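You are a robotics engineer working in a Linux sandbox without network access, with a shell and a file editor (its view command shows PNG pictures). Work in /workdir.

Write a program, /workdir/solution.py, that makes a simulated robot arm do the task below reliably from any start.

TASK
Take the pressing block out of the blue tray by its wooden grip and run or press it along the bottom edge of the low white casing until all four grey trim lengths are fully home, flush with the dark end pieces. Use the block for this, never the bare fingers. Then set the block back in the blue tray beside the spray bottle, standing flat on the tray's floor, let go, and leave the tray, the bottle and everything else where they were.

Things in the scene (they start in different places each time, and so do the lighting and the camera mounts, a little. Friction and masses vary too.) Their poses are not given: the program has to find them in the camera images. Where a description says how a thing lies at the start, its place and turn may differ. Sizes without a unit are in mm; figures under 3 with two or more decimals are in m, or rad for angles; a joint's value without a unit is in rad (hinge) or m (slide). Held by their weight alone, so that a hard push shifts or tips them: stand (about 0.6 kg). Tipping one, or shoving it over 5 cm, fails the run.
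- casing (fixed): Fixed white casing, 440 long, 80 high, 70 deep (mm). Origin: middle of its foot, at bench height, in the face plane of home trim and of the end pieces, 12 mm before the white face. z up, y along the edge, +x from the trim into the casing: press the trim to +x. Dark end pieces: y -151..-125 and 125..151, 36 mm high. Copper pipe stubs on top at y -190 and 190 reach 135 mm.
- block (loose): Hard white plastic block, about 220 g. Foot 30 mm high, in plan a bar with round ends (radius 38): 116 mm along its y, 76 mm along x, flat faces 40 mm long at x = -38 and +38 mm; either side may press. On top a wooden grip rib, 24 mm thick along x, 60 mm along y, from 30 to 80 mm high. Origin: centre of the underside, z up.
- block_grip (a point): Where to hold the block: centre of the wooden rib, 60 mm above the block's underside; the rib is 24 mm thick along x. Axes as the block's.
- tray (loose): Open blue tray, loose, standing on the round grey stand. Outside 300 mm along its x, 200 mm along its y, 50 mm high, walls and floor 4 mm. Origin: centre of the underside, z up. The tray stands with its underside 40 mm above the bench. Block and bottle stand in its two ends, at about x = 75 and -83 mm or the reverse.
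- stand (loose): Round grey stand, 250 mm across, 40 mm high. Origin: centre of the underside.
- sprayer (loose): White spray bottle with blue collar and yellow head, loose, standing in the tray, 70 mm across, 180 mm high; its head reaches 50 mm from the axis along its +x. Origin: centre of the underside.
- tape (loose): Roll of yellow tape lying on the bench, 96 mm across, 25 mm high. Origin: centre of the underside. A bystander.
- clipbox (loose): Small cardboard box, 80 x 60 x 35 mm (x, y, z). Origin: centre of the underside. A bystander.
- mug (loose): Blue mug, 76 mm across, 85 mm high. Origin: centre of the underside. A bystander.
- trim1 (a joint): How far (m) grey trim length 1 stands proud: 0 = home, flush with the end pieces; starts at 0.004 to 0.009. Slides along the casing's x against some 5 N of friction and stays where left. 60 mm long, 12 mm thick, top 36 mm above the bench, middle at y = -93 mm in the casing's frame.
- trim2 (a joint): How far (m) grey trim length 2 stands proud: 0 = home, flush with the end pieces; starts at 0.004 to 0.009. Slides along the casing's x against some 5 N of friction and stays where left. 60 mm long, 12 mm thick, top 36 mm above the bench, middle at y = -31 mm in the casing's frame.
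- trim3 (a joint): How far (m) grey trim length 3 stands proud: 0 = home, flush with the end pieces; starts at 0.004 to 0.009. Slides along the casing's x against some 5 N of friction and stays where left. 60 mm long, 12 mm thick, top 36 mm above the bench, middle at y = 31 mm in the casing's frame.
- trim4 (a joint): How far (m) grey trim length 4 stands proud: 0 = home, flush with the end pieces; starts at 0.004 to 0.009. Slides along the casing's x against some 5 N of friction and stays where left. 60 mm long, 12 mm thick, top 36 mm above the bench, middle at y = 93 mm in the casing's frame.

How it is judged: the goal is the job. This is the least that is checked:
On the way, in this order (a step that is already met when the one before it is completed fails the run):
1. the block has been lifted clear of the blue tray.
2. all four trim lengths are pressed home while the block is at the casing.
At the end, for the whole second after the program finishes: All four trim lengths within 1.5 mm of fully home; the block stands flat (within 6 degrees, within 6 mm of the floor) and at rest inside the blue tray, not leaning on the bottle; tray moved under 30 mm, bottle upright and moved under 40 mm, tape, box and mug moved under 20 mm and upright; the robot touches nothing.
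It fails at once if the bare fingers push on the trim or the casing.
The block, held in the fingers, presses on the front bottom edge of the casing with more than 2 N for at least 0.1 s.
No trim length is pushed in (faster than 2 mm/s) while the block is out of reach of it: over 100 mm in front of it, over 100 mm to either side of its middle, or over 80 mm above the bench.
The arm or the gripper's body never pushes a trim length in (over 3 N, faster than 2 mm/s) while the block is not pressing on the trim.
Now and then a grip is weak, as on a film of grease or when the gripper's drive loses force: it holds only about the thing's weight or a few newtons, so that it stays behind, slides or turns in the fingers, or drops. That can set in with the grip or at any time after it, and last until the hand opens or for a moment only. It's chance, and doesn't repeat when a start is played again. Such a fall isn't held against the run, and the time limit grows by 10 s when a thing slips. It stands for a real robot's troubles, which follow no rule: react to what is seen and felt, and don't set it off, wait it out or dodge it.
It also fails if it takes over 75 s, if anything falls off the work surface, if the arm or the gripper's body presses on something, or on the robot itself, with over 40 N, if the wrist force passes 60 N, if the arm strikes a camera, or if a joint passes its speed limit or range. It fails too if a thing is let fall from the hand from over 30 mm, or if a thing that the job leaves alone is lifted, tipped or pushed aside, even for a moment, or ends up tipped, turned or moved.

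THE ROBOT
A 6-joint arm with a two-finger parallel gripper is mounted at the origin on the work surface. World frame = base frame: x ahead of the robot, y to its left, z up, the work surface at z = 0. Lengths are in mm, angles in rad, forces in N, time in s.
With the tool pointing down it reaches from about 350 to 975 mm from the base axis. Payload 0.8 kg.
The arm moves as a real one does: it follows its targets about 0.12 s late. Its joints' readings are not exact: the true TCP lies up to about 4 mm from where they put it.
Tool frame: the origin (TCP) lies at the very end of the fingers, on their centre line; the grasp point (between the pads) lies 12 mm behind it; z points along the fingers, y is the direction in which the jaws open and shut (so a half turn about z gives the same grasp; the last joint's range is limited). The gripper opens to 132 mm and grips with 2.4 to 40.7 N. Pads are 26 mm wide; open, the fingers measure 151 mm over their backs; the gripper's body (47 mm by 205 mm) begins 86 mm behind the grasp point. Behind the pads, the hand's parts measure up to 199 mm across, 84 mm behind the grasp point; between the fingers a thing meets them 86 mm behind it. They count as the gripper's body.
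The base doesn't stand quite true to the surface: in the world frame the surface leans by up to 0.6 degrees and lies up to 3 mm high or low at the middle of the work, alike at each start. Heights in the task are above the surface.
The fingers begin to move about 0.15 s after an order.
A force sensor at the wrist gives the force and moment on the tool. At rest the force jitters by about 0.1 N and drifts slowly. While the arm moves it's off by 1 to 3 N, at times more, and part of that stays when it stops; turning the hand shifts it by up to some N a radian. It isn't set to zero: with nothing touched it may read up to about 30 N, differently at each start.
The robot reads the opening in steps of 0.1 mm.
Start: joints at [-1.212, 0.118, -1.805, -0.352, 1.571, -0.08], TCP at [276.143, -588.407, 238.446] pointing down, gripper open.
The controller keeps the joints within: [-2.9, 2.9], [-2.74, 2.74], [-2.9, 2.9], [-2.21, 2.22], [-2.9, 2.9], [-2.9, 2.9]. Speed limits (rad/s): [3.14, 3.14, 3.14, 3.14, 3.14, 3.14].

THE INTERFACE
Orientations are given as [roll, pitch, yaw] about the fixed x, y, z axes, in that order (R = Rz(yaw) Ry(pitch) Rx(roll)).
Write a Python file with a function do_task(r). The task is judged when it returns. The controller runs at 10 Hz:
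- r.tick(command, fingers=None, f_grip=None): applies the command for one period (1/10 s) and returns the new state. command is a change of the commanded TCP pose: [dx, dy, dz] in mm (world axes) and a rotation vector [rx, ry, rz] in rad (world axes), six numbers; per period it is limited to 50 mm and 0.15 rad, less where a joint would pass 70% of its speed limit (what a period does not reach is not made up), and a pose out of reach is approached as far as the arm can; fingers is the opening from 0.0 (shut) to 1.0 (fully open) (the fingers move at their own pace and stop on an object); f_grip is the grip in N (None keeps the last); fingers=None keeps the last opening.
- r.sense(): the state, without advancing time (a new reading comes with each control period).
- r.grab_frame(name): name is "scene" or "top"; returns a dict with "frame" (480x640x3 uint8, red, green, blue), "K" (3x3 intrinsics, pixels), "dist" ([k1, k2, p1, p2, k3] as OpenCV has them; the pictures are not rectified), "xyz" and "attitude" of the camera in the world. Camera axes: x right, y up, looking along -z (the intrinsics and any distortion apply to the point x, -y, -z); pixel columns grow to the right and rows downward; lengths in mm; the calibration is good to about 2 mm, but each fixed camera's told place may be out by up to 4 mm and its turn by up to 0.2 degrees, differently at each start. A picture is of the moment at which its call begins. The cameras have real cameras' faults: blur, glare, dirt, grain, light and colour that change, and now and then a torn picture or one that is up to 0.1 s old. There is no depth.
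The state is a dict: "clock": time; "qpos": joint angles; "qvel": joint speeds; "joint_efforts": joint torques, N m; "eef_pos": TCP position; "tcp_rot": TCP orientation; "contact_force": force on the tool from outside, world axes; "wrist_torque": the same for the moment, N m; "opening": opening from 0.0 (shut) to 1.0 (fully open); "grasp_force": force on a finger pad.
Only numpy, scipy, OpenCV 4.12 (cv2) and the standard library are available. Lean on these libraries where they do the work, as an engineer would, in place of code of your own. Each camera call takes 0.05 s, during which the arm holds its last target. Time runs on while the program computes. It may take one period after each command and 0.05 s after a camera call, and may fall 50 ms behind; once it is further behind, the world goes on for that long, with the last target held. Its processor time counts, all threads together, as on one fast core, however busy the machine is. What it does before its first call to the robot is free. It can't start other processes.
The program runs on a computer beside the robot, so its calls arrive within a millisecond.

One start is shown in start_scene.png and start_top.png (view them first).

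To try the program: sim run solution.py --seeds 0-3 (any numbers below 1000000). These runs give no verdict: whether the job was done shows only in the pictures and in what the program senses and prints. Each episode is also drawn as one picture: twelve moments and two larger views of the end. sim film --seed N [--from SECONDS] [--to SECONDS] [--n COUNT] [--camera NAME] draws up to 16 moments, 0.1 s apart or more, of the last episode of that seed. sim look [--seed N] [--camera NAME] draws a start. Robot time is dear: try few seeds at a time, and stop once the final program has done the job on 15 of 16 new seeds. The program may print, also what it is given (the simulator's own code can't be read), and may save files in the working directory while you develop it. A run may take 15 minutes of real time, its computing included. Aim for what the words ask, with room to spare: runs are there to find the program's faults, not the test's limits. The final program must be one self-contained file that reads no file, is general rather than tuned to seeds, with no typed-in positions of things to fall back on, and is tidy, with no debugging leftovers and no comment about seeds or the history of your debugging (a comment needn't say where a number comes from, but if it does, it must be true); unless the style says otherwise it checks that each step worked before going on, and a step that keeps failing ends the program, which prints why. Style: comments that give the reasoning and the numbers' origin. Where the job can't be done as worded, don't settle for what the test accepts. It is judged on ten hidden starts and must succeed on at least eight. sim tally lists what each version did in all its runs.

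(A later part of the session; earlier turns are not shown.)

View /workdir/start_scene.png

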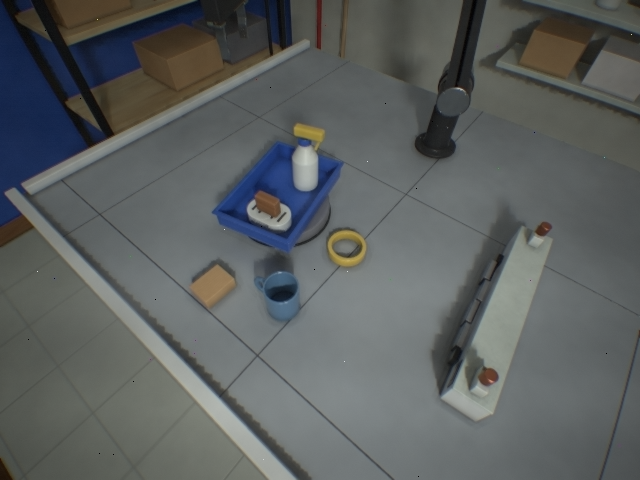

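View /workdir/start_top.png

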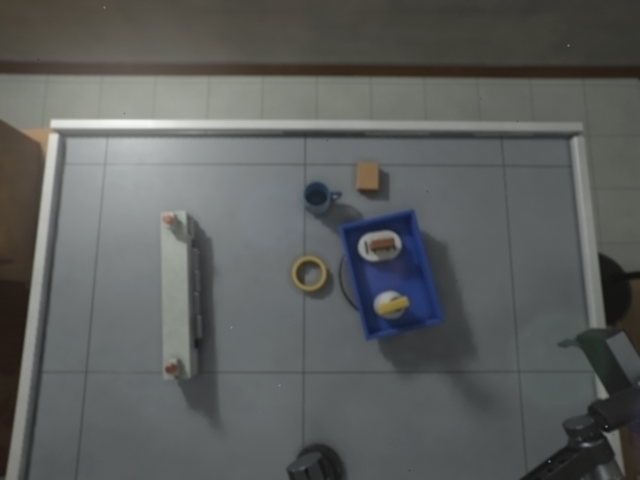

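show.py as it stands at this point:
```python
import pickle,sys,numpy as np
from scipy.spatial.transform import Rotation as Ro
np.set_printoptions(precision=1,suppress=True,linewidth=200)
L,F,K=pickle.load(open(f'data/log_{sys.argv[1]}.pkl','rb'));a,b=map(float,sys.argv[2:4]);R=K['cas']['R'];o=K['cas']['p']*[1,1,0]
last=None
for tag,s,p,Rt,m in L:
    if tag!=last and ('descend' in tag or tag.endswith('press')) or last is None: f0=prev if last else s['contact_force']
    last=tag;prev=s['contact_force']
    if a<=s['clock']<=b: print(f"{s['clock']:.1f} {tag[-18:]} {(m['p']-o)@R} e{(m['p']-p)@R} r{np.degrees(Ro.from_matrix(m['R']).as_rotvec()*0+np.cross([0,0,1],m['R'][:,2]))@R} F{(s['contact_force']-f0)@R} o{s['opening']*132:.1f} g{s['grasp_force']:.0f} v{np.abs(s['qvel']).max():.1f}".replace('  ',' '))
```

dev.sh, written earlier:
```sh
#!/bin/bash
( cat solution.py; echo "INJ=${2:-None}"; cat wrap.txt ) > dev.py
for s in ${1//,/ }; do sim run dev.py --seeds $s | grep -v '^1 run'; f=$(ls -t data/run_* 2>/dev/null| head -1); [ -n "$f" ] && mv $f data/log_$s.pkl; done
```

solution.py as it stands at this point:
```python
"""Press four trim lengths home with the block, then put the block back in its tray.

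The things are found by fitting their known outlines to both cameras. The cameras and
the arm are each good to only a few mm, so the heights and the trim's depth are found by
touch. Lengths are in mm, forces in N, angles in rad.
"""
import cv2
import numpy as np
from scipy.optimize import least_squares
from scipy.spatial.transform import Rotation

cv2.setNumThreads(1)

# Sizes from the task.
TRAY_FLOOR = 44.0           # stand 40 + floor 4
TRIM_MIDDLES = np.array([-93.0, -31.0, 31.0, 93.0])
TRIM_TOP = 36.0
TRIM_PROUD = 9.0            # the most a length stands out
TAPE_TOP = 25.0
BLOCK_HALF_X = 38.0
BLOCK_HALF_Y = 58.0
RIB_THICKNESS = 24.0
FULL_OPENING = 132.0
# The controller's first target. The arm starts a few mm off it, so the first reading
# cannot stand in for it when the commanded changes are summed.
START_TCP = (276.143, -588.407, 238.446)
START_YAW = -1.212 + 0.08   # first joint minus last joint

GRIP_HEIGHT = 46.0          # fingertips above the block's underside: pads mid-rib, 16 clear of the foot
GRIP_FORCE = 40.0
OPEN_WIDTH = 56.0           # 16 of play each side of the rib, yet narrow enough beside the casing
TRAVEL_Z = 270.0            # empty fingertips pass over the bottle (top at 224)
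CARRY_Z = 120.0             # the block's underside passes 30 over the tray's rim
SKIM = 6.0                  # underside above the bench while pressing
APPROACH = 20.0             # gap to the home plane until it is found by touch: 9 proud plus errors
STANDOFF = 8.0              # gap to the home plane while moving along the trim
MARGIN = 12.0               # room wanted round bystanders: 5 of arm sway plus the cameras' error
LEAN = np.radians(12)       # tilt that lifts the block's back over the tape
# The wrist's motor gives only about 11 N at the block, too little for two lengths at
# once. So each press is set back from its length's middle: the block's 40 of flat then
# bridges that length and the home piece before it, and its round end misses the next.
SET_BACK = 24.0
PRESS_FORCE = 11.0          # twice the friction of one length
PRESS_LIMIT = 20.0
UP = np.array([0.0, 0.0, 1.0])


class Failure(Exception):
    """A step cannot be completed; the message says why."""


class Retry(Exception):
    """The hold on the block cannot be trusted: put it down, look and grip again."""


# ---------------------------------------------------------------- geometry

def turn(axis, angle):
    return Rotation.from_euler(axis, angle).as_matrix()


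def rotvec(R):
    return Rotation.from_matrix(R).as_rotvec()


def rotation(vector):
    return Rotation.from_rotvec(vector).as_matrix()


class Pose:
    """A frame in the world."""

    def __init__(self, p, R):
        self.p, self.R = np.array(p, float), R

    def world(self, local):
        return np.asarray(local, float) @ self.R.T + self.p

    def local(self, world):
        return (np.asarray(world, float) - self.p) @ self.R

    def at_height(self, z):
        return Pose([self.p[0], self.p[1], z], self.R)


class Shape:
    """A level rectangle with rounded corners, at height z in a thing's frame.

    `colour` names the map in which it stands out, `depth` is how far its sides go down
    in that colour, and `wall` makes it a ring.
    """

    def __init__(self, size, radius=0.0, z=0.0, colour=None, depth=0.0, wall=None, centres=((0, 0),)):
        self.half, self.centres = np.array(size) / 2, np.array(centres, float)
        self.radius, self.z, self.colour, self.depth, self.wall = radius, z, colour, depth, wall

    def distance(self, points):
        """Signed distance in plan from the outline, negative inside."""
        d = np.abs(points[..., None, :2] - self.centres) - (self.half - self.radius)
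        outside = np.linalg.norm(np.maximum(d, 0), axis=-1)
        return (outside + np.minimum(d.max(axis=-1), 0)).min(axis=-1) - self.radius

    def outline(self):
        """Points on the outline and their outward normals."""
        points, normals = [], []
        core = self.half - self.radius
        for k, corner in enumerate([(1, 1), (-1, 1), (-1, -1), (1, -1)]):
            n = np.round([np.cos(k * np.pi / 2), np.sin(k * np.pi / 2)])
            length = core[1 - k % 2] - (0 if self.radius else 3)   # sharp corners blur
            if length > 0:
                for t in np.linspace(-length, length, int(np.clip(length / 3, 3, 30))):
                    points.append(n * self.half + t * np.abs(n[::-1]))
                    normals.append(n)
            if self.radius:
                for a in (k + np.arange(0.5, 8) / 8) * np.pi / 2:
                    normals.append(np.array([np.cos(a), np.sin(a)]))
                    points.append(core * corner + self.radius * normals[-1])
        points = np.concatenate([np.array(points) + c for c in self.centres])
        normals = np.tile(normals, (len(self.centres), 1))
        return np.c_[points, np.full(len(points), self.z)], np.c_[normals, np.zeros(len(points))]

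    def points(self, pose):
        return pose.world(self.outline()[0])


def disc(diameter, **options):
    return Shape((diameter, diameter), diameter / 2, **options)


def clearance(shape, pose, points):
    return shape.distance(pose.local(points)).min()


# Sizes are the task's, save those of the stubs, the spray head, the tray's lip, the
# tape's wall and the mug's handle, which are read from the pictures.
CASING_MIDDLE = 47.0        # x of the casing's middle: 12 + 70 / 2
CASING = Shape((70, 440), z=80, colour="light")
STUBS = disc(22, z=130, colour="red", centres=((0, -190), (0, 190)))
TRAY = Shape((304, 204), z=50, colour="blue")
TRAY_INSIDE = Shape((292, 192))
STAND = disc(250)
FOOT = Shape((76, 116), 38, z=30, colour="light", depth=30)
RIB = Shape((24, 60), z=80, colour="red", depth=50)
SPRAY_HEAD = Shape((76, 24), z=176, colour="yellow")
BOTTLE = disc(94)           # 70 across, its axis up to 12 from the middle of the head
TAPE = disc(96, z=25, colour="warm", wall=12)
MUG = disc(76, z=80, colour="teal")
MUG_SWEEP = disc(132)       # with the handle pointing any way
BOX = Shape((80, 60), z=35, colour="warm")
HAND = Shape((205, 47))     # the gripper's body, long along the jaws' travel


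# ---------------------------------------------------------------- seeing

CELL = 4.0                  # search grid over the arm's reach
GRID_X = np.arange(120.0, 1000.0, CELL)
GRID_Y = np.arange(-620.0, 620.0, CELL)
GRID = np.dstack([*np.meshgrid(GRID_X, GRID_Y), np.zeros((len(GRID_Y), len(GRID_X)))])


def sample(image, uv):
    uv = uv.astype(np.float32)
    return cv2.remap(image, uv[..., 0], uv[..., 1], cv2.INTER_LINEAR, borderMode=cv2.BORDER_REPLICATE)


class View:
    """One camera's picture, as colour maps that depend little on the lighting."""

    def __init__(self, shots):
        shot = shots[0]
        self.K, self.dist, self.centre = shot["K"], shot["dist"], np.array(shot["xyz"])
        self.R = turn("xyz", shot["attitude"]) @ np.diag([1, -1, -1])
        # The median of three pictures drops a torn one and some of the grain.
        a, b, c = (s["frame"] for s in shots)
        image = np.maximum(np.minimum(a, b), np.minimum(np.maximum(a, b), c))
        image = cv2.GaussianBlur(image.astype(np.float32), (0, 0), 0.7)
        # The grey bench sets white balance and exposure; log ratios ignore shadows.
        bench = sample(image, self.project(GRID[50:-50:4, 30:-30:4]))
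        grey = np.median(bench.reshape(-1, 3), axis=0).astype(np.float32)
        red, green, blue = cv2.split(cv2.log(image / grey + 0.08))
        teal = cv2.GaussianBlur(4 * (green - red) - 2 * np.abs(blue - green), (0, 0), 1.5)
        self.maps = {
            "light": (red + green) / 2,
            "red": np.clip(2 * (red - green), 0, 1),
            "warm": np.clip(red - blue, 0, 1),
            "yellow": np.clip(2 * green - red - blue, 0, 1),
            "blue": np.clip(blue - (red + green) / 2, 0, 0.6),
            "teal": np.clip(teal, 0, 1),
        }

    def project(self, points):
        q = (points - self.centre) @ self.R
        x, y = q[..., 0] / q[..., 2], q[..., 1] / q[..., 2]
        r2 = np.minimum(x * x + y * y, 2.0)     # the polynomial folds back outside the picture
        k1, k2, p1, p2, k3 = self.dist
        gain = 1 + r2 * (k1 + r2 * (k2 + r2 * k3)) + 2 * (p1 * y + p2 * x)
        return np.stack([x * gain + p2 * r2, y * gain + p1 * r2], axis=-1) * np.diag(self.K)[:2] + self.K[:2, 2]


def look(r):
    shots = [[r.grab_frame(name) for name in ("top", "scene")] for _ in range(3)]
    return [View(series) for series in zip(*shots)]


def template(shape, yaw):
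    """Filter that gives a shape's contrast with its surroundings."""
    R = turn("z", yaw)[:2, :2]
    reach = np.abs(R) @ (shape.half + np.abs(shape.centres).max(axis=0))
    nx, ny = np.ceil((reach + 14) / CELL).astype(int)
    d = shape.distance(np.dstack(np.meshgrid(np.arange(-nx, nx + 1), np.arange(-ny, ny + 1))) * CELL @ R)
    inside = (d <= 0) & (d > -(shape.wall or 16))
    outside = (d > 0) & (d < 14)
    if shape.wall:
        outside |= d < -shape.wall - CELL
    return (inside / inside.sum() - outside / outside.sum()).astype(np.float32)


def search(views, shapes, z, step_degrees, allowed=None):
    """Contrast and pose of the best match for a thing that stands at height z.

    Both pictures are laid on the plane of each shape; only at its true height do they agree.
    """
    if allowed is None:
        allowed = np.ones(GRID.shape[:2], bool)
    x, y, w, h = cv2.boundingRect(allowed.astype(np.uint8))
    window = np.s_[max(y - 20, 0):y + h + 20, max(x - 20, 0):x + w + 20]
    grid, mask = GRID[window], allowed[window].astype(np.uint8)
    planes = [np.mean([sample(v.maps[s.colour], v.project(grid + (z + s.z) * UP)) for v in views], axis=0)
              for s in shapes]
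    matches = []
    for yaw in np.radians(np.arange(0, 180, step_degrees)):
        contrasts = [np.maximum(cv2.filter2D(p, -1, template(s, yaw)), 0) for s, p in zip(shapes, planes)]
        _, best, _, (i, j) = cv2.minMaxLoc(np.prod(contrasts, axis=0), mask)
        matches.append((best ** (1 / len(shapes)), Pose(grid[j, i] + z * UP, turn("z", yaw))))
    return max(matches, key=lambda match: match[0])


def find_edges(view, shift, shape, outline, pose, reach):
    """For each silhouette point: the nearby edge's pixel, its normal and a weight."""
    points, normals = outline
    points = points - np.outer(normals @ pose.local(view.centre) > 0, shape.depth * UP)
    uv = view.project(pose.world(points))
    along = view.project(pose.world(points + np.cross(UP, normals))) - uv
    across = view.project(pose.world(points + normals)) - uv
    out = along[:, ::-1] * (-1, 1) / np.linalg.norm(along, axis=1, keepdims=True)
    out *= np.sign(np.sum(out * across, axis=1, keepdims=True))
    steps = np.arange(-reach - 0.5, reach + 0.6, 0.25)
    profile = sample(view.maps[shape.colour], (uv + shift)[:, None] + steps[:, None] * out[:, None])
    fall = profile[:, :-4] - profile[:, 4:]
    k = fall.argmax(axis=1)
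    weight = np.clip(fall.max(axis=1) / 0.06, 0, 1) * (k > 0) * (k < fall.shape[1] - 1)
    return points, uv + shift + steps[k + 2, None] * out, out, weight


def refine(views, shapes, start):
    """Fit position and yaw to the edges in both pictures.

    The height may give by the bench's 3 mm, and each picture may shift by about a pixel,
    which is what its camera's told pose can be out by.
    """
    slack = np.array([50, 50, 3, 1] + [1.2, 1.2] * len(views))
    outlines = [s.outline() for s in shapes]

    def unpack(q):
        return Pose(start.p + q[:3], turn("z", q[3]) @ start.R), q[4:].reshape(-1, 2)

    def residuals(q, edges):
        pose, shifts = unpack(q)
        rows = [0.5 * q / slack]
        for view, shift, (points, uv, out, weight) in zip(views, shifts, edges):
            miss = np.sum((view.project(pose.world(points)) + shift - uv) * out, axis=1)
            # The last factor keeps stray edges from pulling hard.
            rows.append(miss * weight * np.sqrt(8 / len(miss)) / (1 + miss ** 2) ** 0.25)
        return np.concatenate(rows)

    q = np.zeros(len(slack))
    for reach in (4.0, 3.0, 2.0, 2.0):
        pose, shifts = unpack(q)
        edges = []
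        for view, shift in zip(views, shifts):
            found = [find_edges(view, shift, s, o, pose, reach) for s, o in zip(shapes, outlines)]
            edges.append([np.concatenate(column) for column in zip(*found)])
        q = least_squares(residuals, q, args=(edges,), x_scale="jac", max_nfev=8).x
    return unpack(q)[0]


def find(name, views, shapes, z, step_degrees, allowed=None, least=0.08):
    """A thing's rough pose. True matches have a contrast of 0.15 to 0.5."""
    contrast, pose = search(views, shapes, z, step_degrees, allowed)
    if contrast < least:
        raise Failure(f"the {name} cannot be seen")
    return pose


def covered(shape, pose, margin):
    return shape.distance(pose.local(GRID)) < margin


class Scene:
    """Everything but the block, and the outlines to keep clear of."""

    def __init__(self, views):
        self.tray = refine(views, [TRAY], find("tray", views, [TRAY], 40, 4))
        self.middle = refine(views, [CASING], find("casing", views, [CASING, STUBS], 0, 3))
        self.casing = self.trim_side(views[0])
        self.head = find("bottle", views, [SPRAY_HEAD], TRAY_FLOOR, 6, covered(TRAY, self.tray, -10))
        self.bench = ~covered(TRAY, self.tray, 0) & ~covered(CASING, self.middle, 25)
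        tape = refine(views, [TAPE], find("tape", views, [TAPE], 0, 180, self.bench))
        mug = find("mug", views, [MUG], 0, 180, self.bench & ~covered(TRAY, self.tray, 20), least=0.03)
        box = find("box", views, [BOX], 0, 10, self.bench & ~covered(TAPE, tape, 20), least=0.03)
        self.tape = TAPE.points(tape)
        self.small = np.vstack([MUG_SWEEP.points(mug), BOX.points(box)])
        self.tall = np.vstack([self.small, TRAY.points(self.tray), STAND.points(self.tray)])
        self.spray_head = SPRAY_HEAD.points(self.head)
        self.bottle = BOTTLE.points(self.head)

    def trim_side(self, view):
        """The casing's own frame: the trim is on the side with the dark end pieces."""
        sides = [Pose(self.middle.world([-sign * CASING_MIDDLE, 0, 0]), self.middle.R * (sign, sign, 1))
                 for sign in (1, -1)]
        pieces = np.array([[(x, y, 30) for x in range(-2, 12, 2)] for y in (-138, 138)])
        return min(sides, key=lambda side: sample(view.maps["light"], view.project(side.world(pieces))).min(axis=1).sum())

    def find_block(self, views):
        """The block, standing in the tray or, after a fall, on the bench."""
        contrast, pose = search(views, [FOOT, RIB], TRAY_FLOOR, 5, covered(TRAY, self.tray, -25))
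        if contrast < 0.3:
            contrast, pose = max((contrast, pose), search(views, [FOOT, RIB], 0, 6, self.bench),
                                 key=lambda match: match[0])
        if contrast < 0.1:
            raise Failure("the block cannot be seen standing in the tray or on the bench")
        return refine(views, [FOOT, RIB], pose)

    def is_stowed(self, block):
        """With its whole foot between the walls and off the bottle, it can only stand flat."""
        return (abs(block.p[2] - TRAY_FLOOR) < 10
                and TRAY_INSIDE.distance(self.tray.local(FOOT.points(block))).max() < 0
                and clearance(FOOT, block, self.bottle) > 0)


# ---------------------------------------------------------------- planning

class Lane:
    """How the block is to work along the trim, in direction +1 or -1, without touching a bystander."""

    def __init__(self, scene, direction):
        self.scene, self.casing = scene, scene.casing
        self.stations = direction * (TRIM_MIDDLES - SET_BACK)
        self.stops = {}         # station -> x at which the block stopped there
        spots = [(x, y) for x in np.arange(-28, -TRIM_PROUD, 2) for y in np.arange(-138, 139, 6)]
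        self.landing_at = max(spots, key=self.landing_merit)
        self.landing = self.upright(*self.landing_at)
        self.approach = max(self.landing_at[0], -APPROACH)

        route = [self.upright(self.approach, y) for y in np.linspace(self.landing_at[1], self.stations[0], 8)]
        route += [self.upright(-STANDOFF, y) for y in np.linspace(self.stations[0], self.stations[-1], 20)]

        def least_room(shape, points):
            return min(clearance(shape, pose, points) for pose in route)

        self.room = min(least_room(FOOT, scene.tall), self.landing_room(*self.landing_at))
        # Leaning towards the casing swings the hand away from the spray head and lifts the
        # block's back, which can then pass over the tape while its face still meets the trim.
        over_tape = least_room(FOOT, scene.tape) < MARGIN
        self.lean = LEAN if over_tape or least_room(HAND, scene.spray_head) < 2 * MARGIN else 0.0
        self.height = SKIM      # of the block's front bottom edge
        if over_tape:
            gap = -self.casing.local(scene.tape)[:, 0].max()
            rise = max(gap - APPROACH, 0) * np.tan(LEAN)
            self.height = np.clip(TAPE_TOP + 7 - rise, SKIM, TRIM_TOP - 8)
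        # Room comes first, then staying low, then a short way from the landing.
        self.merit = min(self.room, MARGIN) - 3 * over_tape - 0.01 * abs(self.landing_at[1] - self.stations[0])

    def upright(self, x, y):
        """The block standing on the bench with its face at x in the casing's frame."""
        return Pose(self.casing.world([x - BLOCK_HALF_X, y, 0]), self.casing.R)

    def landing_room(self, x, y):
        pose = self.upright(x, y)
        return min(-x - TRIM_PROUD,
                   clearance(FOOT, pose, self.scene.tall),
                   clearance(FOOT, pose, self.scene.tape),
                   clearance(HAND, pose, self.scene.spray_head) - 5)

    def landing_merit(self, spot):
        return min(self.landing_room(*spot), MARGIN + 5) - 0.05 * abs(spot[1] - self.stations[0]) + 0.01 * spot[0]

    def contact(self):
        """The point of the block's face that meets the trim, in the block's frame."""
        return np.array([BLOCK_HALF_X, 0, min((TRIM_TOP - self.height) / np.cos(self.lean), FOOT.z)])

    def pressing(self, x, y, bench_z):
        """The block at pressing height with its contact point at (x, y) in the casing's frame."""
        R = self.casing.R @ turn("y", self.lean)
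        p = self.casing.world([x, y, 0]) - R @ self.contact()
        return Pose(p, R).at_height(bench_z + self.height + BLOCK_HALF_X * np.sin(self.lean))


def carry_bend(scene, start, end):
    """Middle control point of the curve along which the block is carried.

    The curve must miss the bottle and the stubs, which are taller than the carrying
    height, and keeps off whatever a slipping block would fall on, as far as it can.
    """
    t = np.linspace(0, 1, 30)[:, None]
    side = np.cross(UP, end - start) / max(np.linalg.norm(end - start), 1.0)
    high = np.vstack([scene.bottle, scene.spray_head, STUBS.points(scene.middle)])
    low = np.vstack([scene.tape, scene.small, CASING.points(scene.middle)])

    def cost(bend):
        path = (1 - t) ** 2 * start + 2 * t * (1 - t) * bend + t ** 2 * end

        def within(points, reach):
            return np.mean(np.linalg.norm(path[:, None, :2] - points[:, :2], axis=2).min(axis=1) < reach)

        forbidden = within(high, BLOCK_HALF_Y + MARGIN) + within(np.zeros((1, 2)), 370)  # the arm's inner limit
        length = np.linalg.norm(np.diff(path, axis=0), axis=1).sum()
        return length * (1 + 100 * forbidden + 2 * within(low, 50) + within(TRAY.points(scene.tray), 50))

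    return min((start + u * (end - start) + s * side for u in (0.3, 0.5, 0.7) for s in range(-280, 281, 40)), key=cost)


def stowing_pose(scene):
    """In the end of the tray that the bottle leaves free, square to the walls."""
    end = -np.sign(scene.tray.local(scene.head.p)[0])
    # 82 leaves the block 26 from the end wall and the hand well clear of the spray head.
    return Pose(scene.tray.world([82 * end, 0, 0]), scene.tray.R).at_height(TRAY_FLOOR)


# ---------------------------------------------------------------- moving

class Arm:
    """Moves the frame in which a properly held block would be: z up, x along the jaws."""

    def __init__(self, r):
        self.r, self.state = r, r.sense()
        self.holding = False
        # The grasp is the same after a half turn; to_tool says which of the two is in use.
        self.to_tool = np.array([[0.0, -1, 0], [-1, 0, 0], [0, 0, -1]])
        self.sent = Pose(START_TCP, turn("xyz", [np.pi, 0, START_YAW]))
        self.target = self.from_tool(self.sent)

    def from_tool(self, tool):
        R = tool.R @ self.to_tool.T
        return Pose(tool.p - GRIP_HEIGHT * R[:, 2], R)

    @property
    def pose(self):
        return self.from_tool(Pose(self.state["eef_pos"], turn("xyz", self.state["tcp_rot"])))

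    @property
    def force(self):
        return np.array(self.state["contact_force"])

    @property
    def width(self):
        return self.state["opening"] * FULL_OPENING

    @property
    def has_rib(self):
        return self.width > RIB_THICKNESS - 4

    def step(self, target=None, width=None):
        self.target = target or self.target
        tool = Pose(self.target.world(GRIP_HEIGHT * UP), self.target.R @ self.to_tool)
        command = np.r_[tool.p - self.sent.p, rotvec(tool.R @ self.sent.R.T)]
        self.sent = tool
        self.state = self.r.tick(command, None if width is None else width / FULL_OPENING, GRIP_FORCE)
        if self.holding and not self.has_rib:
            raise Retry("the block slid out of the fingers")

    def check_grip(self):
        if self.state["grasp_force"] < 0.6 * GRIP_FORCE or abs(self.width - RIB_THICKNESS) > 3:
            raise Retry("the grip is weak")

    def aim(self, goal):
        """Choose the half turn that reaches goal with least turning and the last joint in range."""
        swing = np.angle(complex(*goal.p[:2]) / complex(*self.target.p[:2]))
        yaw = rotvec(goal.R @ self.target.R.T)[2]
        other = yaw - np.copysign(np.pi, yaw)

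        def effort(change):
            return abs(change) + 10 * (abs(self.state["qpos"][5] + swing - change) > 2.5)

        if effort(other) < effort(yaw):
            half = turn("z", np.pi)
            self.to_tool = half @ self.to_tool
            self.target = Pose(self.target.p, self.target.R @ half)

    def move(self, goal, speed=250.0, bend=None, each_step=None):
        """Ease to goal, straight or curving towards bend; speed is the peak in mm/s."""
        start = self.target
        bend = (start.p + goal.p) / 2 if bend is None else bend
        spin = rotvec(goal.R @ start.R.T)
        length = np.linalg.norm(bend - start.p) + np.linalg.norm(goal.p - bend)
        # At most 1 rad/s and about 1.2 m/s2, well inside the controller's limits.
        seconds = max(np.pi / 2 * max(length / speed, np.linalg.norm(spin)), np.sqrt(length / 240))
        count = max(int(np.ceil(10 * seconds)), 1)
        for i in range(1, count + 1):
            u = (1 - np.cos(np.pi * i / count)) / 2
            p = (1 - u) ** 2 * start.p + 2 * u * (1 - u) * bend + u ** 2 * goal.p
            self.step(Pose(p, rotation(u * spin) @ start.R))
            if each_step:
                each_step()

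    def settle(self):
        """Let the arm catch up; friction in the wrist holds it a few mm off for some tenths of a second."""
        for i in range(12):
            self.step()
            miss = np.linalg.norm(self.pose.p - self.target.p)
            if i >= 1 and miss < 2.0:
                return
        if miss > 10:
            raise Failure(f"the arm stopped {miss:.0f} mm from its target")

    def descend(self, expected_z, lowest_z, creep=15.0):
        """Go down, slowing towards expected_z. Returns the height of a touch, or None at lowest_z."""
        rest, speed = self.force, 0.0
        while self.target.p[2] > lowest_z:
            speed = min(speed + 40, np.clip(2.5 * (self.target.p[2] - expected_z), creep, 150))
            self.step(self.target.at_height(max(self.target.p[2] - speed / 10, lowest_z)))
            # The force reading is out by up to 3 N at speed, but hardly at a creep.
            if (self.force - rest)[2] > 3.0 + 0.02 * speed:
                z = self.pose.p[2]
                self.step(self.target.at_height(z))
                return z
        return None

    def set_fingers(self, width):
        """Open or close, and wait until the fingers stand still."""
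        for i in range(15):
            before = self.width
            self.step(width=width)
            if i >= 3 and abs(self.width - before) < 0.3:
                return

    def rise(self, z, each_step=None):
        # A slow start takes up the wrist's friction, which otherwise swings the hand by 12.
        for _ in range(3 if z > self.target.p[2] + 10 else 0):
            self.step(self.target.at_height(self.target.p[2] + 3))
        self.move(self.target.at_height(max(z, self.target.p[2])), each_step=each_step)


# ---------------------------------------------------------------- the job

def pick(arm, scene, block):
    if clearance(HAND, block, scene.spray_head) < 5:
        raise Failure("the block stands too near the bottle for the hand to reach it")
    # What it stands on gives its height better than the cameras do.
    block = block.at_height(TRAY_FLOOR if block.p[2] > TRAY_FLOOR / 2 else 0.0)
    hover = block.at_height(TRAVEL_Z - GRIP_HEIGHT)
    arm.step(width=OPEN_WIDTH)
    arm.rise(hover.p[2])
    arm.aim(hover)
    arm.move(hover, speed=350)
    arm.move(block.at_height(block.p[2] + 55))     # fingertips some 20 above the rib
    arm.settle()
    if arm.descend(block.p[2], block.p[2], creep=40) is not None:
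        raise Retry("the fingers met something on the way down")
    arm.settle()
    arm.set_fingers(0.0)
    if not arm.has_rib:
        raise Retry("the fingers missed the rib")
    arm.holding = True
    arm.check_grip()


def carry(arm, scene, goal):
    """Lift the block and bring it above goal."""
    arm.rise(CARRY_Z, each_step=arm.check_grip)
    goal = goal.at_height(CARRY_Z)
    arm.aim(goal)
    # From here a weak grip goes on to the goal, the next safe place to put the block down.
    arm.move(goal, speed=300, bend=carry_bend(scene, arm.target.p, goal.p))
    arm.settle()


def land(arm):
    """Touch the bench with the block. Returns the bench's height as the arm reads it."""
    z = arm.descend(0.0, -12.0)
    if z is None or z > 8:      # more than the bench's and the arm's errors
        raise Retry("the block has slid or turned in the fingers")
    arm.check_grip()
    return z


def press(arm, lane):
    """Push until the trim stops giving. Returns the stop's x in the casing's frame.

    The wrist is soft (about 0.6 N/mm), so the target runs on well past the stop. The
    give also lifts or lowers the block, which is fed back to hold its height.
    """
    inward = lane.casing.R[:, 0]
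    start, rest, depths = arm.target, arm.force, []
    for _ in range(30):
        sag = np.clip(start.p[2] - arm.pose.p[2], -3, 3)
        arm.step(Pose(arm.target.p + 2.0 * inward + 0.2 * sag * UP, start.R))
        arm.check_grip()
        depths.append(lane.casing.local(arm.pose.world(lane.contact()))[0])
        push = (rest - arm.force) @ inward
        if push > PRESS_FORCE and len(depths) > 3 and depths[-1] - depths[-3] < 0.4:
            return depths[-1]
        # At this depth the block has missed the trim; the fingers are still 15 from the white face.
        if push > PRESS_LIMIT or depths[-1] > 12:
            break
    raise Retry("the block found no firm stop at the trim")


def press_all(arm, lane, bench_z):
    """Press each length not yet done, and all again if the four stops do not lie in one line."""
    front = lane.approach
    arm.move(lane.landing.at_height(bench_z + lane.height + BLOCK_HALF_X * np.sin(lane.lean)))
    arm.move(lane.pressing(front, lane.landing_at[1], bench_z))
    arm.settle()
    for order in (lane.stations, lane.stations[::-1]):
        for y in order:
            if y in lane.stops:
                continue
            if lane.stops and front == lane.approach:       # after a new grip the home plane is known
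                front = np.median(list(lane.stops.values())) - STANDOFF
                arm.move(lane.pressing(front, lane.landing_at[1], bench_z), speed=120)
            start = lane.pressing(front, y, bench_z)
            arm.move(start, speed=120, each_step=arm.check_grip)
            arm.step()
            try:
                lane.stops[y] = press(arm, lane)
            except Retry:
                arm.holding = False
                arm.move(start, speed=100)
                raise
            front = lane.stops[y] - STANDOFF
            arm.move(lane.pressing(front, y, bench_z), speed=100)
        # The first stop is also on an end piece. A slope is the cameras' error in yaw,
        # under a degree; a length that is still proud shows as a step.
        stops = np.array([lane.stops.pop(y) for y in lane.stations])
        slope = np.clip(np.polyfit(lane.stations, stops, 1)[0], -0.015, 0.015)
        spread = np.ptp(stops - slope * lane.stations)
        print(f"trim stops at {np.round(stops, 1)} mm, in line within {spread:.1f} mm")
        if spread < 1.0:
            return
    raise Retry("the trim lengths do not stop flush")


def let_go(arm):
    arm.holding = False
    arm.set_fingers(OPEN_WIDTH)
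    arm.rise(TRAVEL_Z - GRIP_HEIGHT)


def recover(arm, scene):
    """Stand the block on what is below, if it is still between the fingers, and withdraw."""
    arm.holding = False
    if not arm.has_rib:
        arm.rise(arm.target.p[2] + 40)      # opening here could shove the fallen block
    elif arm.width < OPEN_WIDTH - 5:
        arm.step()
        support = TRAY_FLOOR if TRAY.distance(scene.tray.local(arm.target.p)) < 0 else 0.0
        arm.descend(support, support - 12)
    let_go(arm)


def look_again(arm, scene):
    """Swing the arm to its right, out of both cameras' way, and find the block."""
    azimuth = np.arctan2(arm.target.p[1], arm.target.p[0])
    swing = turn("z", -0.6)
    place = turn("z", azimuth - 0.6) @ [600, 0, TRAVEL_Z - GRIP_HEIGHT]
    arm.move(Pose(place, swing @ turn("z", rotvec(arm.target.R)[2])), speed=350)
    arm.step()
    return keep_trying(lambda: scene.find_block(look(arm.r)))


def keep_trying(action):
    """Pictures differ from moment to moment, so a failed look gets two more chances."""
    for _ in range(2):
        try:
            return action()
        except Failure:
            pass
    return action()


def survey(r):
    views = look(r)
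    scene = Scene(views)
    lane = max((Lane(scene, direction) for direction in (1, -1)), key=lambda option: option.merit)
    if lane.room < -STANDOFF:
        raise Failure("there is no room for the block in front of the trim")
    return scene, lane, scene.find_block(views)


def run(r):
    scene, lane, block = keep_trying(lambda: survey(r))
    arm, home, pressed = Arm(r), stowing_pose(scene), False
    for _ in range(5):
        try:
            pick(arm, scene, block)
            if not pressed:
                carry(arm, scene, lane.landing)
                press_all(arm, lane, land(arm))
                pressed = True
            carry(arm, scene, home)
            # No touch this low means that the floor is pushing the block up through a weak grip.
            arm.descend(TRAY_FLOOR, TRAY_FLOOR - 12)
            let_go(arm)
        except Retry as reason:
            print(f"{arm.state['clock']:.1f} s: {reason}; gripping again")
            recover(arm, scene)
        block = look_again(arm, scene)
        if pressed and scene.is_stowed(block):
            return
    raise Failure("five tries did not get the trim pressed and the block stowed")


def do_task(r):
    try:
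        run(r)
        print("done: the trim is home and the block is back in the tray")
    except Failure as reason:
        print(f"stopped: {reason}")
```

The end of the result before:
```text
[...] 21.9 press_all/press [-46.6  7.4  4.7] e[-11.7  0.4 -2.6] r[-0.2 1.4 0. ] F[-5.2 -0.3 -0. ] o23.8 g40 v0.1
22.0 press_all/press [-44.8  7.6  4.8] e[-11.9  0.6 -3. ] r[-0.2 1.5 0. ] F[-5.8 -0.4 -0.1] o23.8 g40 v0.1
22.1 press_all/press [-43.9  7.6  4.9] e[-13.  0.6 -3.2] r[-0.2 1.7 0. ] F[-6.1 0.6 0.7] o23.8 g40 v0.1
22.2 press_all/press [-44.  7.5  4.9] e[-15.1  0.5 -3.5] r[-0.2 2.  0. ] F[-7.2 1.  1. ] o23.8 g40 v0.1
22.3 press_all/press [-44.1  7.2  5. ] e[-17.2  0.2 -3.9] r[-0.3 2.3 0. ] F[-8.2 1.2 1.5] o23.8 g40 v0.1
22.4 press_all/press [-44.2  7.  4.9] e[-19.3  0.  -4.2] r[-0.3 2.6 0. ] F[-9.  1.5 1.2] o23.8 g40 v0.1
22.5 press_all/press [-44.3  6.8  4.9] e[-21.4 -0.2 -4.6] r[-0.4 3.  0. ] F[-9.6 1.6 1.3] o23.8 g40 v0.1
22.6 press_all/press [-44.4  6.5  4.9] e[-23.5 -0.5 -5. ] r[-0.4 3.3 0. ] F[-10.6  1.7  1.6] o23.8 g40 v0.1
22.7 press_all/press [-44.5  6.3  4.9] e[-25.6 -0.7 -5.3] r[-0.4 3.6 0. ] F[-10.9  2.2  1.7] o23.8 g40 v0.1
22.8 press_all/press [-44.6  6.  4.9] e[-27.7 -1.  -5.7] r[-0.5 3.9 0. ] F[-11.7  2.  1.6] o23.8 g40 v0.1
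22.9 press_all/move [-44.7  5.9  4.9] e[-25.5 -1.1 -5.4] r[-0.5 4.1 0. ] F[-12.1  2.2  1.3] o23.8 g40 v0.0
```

```bash
cd /workdir; python3 - <<'E'
s=open('solution.py').read()
def rep(a,b):
    global s
    assert s.count(a)==1,(s.count(a),a)
    s=s.replace(a,b)
rep('''    start, rest, depths = arm.target, arm.force, []
    for _ in range(30):
        sag = np.clip(start.p[2] - arm.pose.p[2], -3, 3)
''','''    start, rest, push, depths = arm.target, arm.force, 0.0, []
    for _ in range(30):
        sag = np.clip(start.p[2] - arm.pose.p[2], -3, 3) if push > 2 else 0.0
''')
rep('''            arm.step()
            try:''','''            arm.settle()
            try:''')
open('solution.py','w').write(s)
E
cat > hs.py <<'E'
import pickle,sys,numpy as np
for sd in sys.argv[1:]:
    L,F,K=pickle.load(open(f'data/log_{sd}.pkl','rb'));R=K['cas']['R'];o=K['cas']['p']*[1,1,0]
    last=None;print('seed',sd)
    for tag,s,p,Rt,m in L:
        if 'press_all' in tag:
            e=(m['p']+m['R']@[38,0,0]-o)@R
            k=tag.split('/')[-1]
            if k!=last: print(f"\n {s['clock']:.1f} {k} y{e[1]:.0f}:",end='');f0=s['contact_force']
            last=k;print(f" {e[0]:.0f}/{e[2]:.0f}"+(f"({(f0-s['contact_force'])@R[:,0]:.0f})" if k=='press' else ''),end='')
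    print()
E
./dev.sh 135,122; python3 hs.py 135 122
```

```text
seed 135: ran (45.1 s, 1.9 s of it while the program computed)
  peaks (forces smoothed over 0.04 s; joint_speed as a share of its limit): {'wrist_N': 12.57, 'joint_speed': 0.43}
  printed:
    lane [117.  55.  -7. -69.] lean 0.21 h 28.0 [-26. -18.] block [75. 15.  3.]
    bench 0.3
    trim stops at [-2.  -3.1 -3.4 -4.3] mm, in line within 0.4 mm
    seen [ 602. -222.   44.] in tray [87.  1.  3.] 1.0
    done: the trim is home and the block is back in the tray
seed 135 drawn, picture: /workdir/pics/film_16_135.png
seed 122: ran (38.68 s, 0.98 s of it while the program computed)
  peaks (forces smoothed over 0.04 s; joint_speed as a share of its limit): {'wrist_N': 12.9, 'joint_speed': 0.33}
  printed:
    lane [117.  55.  -7. -69.] lean 0.21 h 24.8 [-26.  96.] block [-92.   7.   2.]
    bench 0.6
    trim stops at [-3.5 -3.6 -3.7 -3.8] mm, in line within 0.0 mm
    seen [ 507. -145.   43.] in tray [-82.  -1.   2.] 0.0
    done: the trim is home and the block is back in the tray
seed 122 drawn, picture: /workdir/pics/film_17_122.png
seed 135

 14.2 move y-20: -27/0 -26/1 -26/8 -27/22 -28/30 -32/31 -27/31 -21/35
 15.0 settle y-23: -12/34 -21/34 -25/32 -26/30 -23/29
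 15.5 move y-18: -22/29 -21/28 -21/25 -20/24 -20/26 -19/27 -20/28 -20/28 -21/28 -21/29 -22/29 -22/29 -22/29 -22/29 -22/29 -22/29 -22/29 -22/29
 17.3 settle y116: -22/29 -22/28
 17.5 press y117: -22/28(0) -22/28(-0) -20/28(0) -17/28(-0) -15/28(-0) -12/28(-0) -10/28(-0) -9/28(1) -9/28(1) -9/29(1) -9/29(3) -9/29(5) -8/29(6) -6/29(5) -5/29(5) -4/29(6) -4/29(7) -4/29(8) -4/29(8) -4/29(9) -4/30(9) -4/29(10) -4/29(10) -4/29(10) -4/29(11)
 20.0 move y117: -5/29 -5/29 -5/29 -5/28 -5/28 -5/28 -5/28 -5/27 -5/27 -6/24 -6/25 -11/27 -12/28 -12/28 -12/28 -12/28
 21.6 settle y55: -12/28 -12/28
 21.8 press y55: -12/28(0) -12/28(0) -12/29(1) -12/29(2) -12/29(3) -12/29(5) -10/29(4) -8/29(4) -6/29(5) -5/29(5) -5/29(6) -5/29(7) -5/29(7) -5/29(7) -5/29(8) -5/29(9) -5/29(9) -5/29(9) -5/28(10) -5/28(11) -5/28(11) -5/28(11) -6/28(11) -6/28(11) -6/28(11) -6/28(11)
 24.4 move y52: -6/28 -6/28 -6/27 -6/27 -6/27 -6/27 -6/27 -6/27 -6/27 -6/27 -6/27 -6/27 -6/28 -10/29 -12/29 -13/29 -13/28 -13/28
 26.2 settle y-7: -13/28 -13/28
 26.4 press y-7: -13/28(0) -12/28(0) -12/28(1) -12/28(1) -11/28(2) -11/29(4) -11/29(5) -10/29(5) -8/29(5) -6/29(5) -6/29(6) -6/29(7) -6/29(8) -6/29(8) -6/29(9) -6/29(9) -6/29(9) -6/29(10) -6/29(11) -6/29(11) -6/29(11)
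 28.5 move y-8: -6/29 -6/28 -6/28 -6/28 -6/27 -6/26 -6/26 -6/26 -6/26 -6/29 -9/30 -13/30 -14/30 -14/29 -15/29 -15/28
 30.1 settle y-68: -15/28 -15/28
 30.3 press y-69: -15/28(0) -15/28(1) -15/28(2) -15/29(2) -14/29(4) -13/29(3) -11/29(4) -9/29(3) -7/29(4) -6/29(4) -6/29(5) -6/29(5) -6/29(6) -6/29(7) -6/29(7) -6/29(8) -6/29(8) -6/28(8) -6/28(9) -6/28(9) -6/28(10) -7/28(11) -7/28(10) -7/28(10) -7/28(10) -7/28(10) -7/28(10) -7/28(11)
 33.1 move y-72: -7/28 -7/27 -7/27 -7/27 -7/26 -7/26 -7/26 -7/25 -7/25 -7/25
seed 122

 12.7 move y94: -26/1 -27/1 -28/9 -28/19 -27/26 -30/28 -28/28 -21/27
 13.5 settle y101: -14/25 -23/25
 13.7 move y96: -26/26 -24/27 -22/28
 14.0 settle y115: -19/25 -16/26 -20/26 -23/26
 14.4 press y116: -24/26(0) -24/26(-0) -21/25(-1) -19/25(-0) -16/25(-1) -14/24(-1) -12/24(-0) -12/25(1) -12/25(1) -12/25(2) -12/25(4) -11/25(5) -8/25(5) -6/25(5) -6/25(6) -6/25(7) -6/25(8) -6/24(8) -7/24(9) -7/24(9) -7/24(10) -7/24(11) -7/24(11)
 16.7 move y111: -7/24 -7/24 -7/24 -6/25 -6/27 -6/27 -6/26 -6/26 -7/24 -9/22 -10/24 -12/25 -16/25 -14/26 -13/26
 18.2 settle y55: -15/26 -14/25
 18.4 press y55: -15/25(0) -14/25(-0) -12/25(1) -12/25(1) -12/25(2) -12/25(3) -12/25(5) -11/25(6) -8/25(6) -6/25(6) -6/25(7) -6/25(7) -7/25(8) -7/25(9) -7/24(10) -7/24(10) -7/24(11)
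 20.1 move y50: -7/24 -7/24 -7/24 -7/24 -6/26 -6/26 -6/26 -6/25 -7/24 -8/23 -10/26 -12/25 -16/26 -14/26 -13/25
 21.6 settle y-7: -14/25 -15/25
 21.8 press y-7: -14/25(0) -15/25(0) -13/25(0) -12/25(1) -13/25(2) -12/25(3) -12/25(5) -12/25(6) -9/25(5) -7/25(6) -6/25(6) -7/25(7) -7/25(8) -7/25(8) -7/25(9) -7/25(10) -7/24(11) -7/24(11) -7/24(11) -7/24(12)
 23.8 move y-13: -7/24 -7/24 -7/24 -7/24 -7/24 -6/25 -6/26 -7/25 -7/25 -7/24 -8/25 -10/26 -12/26 -15/26 -14/26 -14/25
 25.4 settle y-68: -14/25 -14/25
 25.6 press y-69: -14/25(0) -14/25(0) -12/25(-1) -13/25(1) -13/25(1) -13/25(2) -12/26(4) -12/25(5) -10/25(5) -8/25(6) -7/25(6) -7/25(7) -7/25(7) -7/25(8) -7/25(8) -7/25(9) -7/25(9) -7/25(10) -7/24(10) -7/24(11)
 27.6 move y-75: -7/24 -7/24 -7/24 -7/24 -7/24 -7/25 -7/25
```

View /workdir/pics/film_16_135.png

View /workdir/pics/film_17_122.png

```bash
cd /workdir; cat > moved.py <<'E'
import solution as S,pickle,sys,numpy as np,cv2
rows=[]
for sd in sys.argv[1:]:
    L,F,K=pickle.load(open(f'data/log_{sd}.pkl','rb'))
    def views(fr): return [S.View(([f for n,f in fr if n==c]*3)[:3]) for c in('top','scene')]
    a,b=views(F[:6]),views(F[-8:-2]);sc=S.Scene(a);out=[]
    for name,sh,z,st,al in(('tape',S.TAPE,0,180,sc.bench),('mug',S.MUG,0,180,sc.bench),('box',S.BOX,0,10,sc.bench&(np.linalg.norm(S.GRID[...,:2]-sc.tape.mean(0)[:2],axis=2)>70)),('tray',S.TRAY,40,4,None),('head',S.SPRAY_HEAD,44,6,S.covered(S.TRAY,sc.tray,-10))):
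        p=S.refine(a,[sh],S.search(a,[sh],z,st,al)[1]);q=S.refine(b,[sh],p);p=S.refine(a,[sh],p)
        out.append(f'{name} {np.linalg.norm((q.p-p.p)[:2]):.1f}')
    print(sd,*out)
    x,y=np.meshgrid(np.arange(-170,170,.7),np.arange(30,-40,-.7));P=sc.casing.world(np.dstack([y,x,x*0+36]))
    med=lambda fr:np.mean([f['frame'] for n,f in fr if n=='top'],axis=0).astype(np.float32)
    ims=[S.sample(med(fr),a[0].project(P)) for fr in(F[:6],F[-8:-2])]
    rows.append(np.hstack([np.clip(i*130/np.median(i),0,255) for i in ims]))
cv2.imwrite('pics/o.png',np.vstack(rows)[...,::-1].astype(np.uint8))
E
python3 moved.py 2 135 122; python3 show.py 135 22.5 24.5
```

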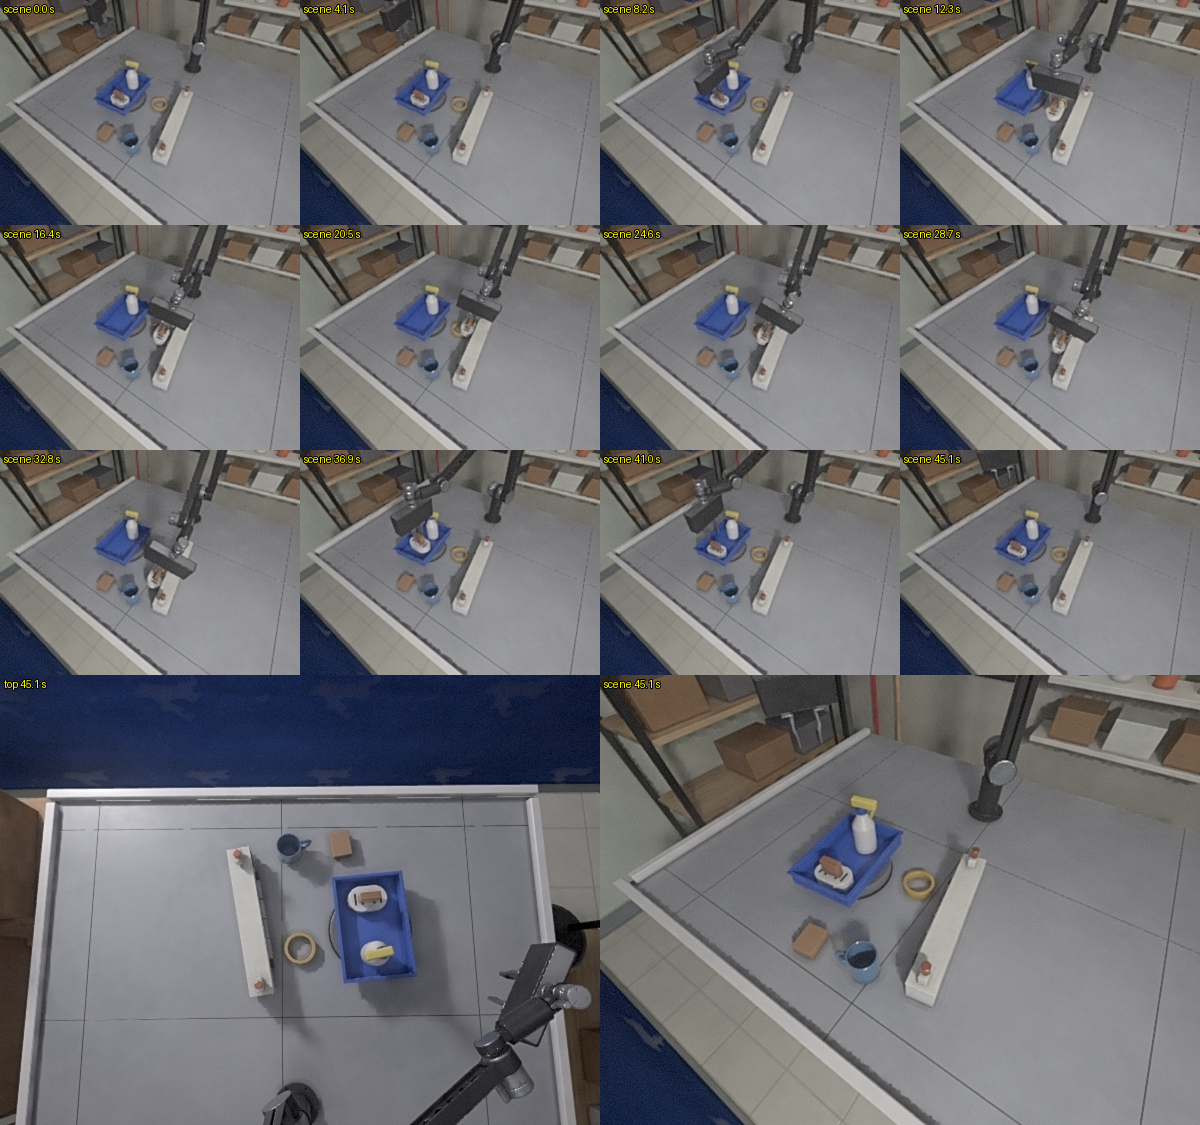

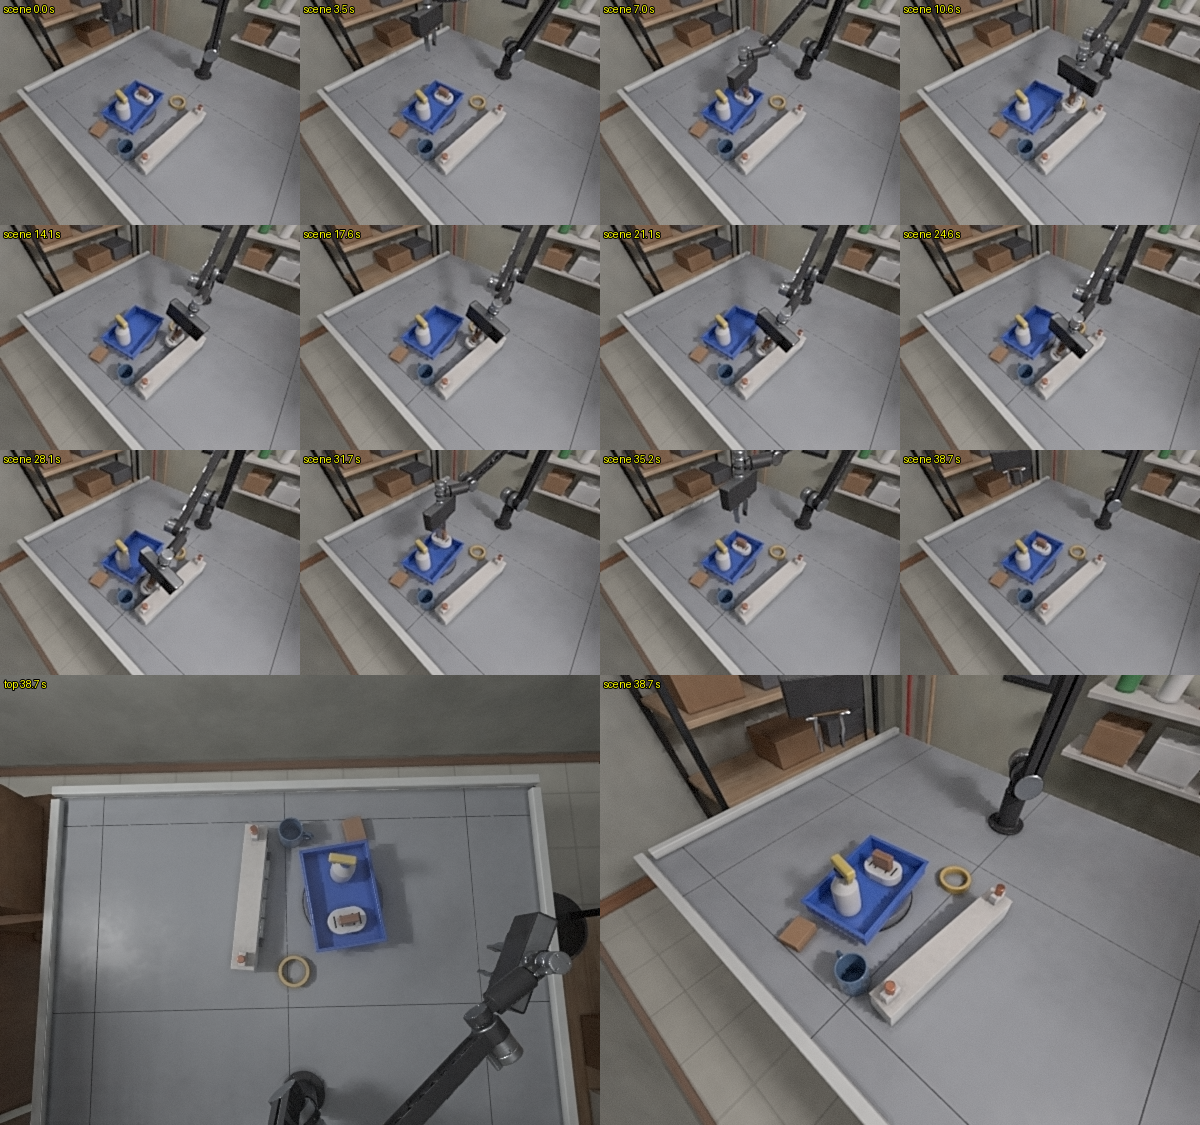

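```text
2 tape 0.1 mug 0.9 box 0.4 tray 1.1 head 0.3
135 tape 0.2 mug 0.2 box 0.7 tray 0.1 head 0.1
122 tape 0.1 mug 1.2 box 0.3 tray 0.6 head 0.1
22.5 press_all/press [-44.6 55.1 37.8] e[-11.7  0.1  2.7] r[ 0.1 13.5 0. ] F[-4.4 1.  1.6] o23.8 g40 v0.0
22.6 press_all/press [-42.7 55.  37.8] e[-11.8 -0.  2.9] r[ 0.1 13.5 0. ] F[-4.6 0.4 1.2] o23.8 g40 v0.0
22.7 press_all/press [-42.  55.  37.9] e[-13.1  0.  3.4] r[ 0.1 13.7 0. ] F[-5.  0.5 0.5] o23.8 g40 v0.1
22.8 press_all/press [-41.9 55.1 38.2] e[-15.  0.1  4. ] r[ 0.1 14.  0. ] F[-6. -0.3 0. ] o23.8 g40 v0.1
22.9 press_all/press [-41.8 55.1 38.4] e[-16.9  0.1  4.6] r[ 0.1 14.4 0. ] F[-6.8 0.3 1.2] o23.8 g40 v0.1
23.0 press_all/press [-41.8 55.  38.6] e[-18.9  0.  5.3] r[ 0.1 14.7 0. ] F[-7.2 0.9 2.4] o23.8 g40 v0.1
23.1 press_all/press [-41.7 55.  38.8] e[-20.8 -0.  6. ] r[ 0.1 15.  0. ] F[-7.4 1.3 3.2] o23.8 g40 v0.1
23.2 press_all/press [-41.7 54.9 39. ] e[-22.8 -0.1  6.7] r[ 0. 15.3 0. ] F[-8.4 1.6 3.3] o23.8 g40 v0.1
23.3 press_all/press [-41.7 54.7 39.1] e[-24.8 -0.3  7.4] r[ 0.1 15.7 0. ] F[-8.6 1.4 3.4] o23.8 g40 v0.1
23.4 press_all/press [-41.6 54.5 39.2] e[-26.7 -0.5  8.1] r[ 0. 16. 0.] F[-9.  1.7 3.3] o23.8 g40 v0.1
23.5 press_all/press [-41.6 54.3 39.4] e[-28.7 -0.7  8.8] r[ 0. 16.3 0. ] F[-9.5 1.7 3.7] o23.8 g40 v0.1
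23.6 press_all/press [-41.6 54.1 39.5] e[-30.7 -0.9  9.5] r[ 0. 16.6 0. ] F[-10.6  2.  4.5] o23.8 g40 v0.1
23.7 press_all/press [-41.6 54.  39.6] e[-32.7 -1.  10.2] r[ 0. 17. 0.] F[-10.7  2.  5.2] o23.8 g40 v0.1
23.8 press_all/press [-41.6 53.8 39.7] e[-34.7 -1.2 11. ] r[ 0. 17.3 0. ] F[-10.9  1.6  4.9] o23.8 g40 v0.1
23.9 press_all/press [-41.6 53.6 39.8] e[-36.7 -1.4 11.7] r[ 0. 17.7 0. ] F[-10.8  2.3  5. ] o23.8 g40 v0.1
24.0 press_all/press [-41.6 53.4 40. ] e[-38.7 -1.6 12.4] r[-0. 18.1 0. ] F[-10.9  1.9  5.4] o23.8 g40 v0.1
24.1 press_all/press [-41.6 53.2 40.1] e[-40.7 -1.8 13.2] r[-0. 18.5 0. ] F[-10.8  1.7  5.6] o23.8 g40 v0.1
24.2 press_all/press [-41.6 53.1 40.3] e[-42.7 -1.9 13.9] r[-0.1 18.9 0. ] F[-10.9  2.  5.3] o23.8 g40 v0.1
24.3 press_all/press [-41.6 52.9 40.4] e[-44.7 -2.1 14.7] r[-0.1 19.4 0. ] F[-11.3  1.9  5.4] o23.8 g40 v0.1
24.4 press_all/move [-41.6 52.8 40.6] e[-43.1 -2.2 14.5] r[-0.1 19.6 0. ] F[-10.9  2.  5.6] o23.8 g40 v0.0
```

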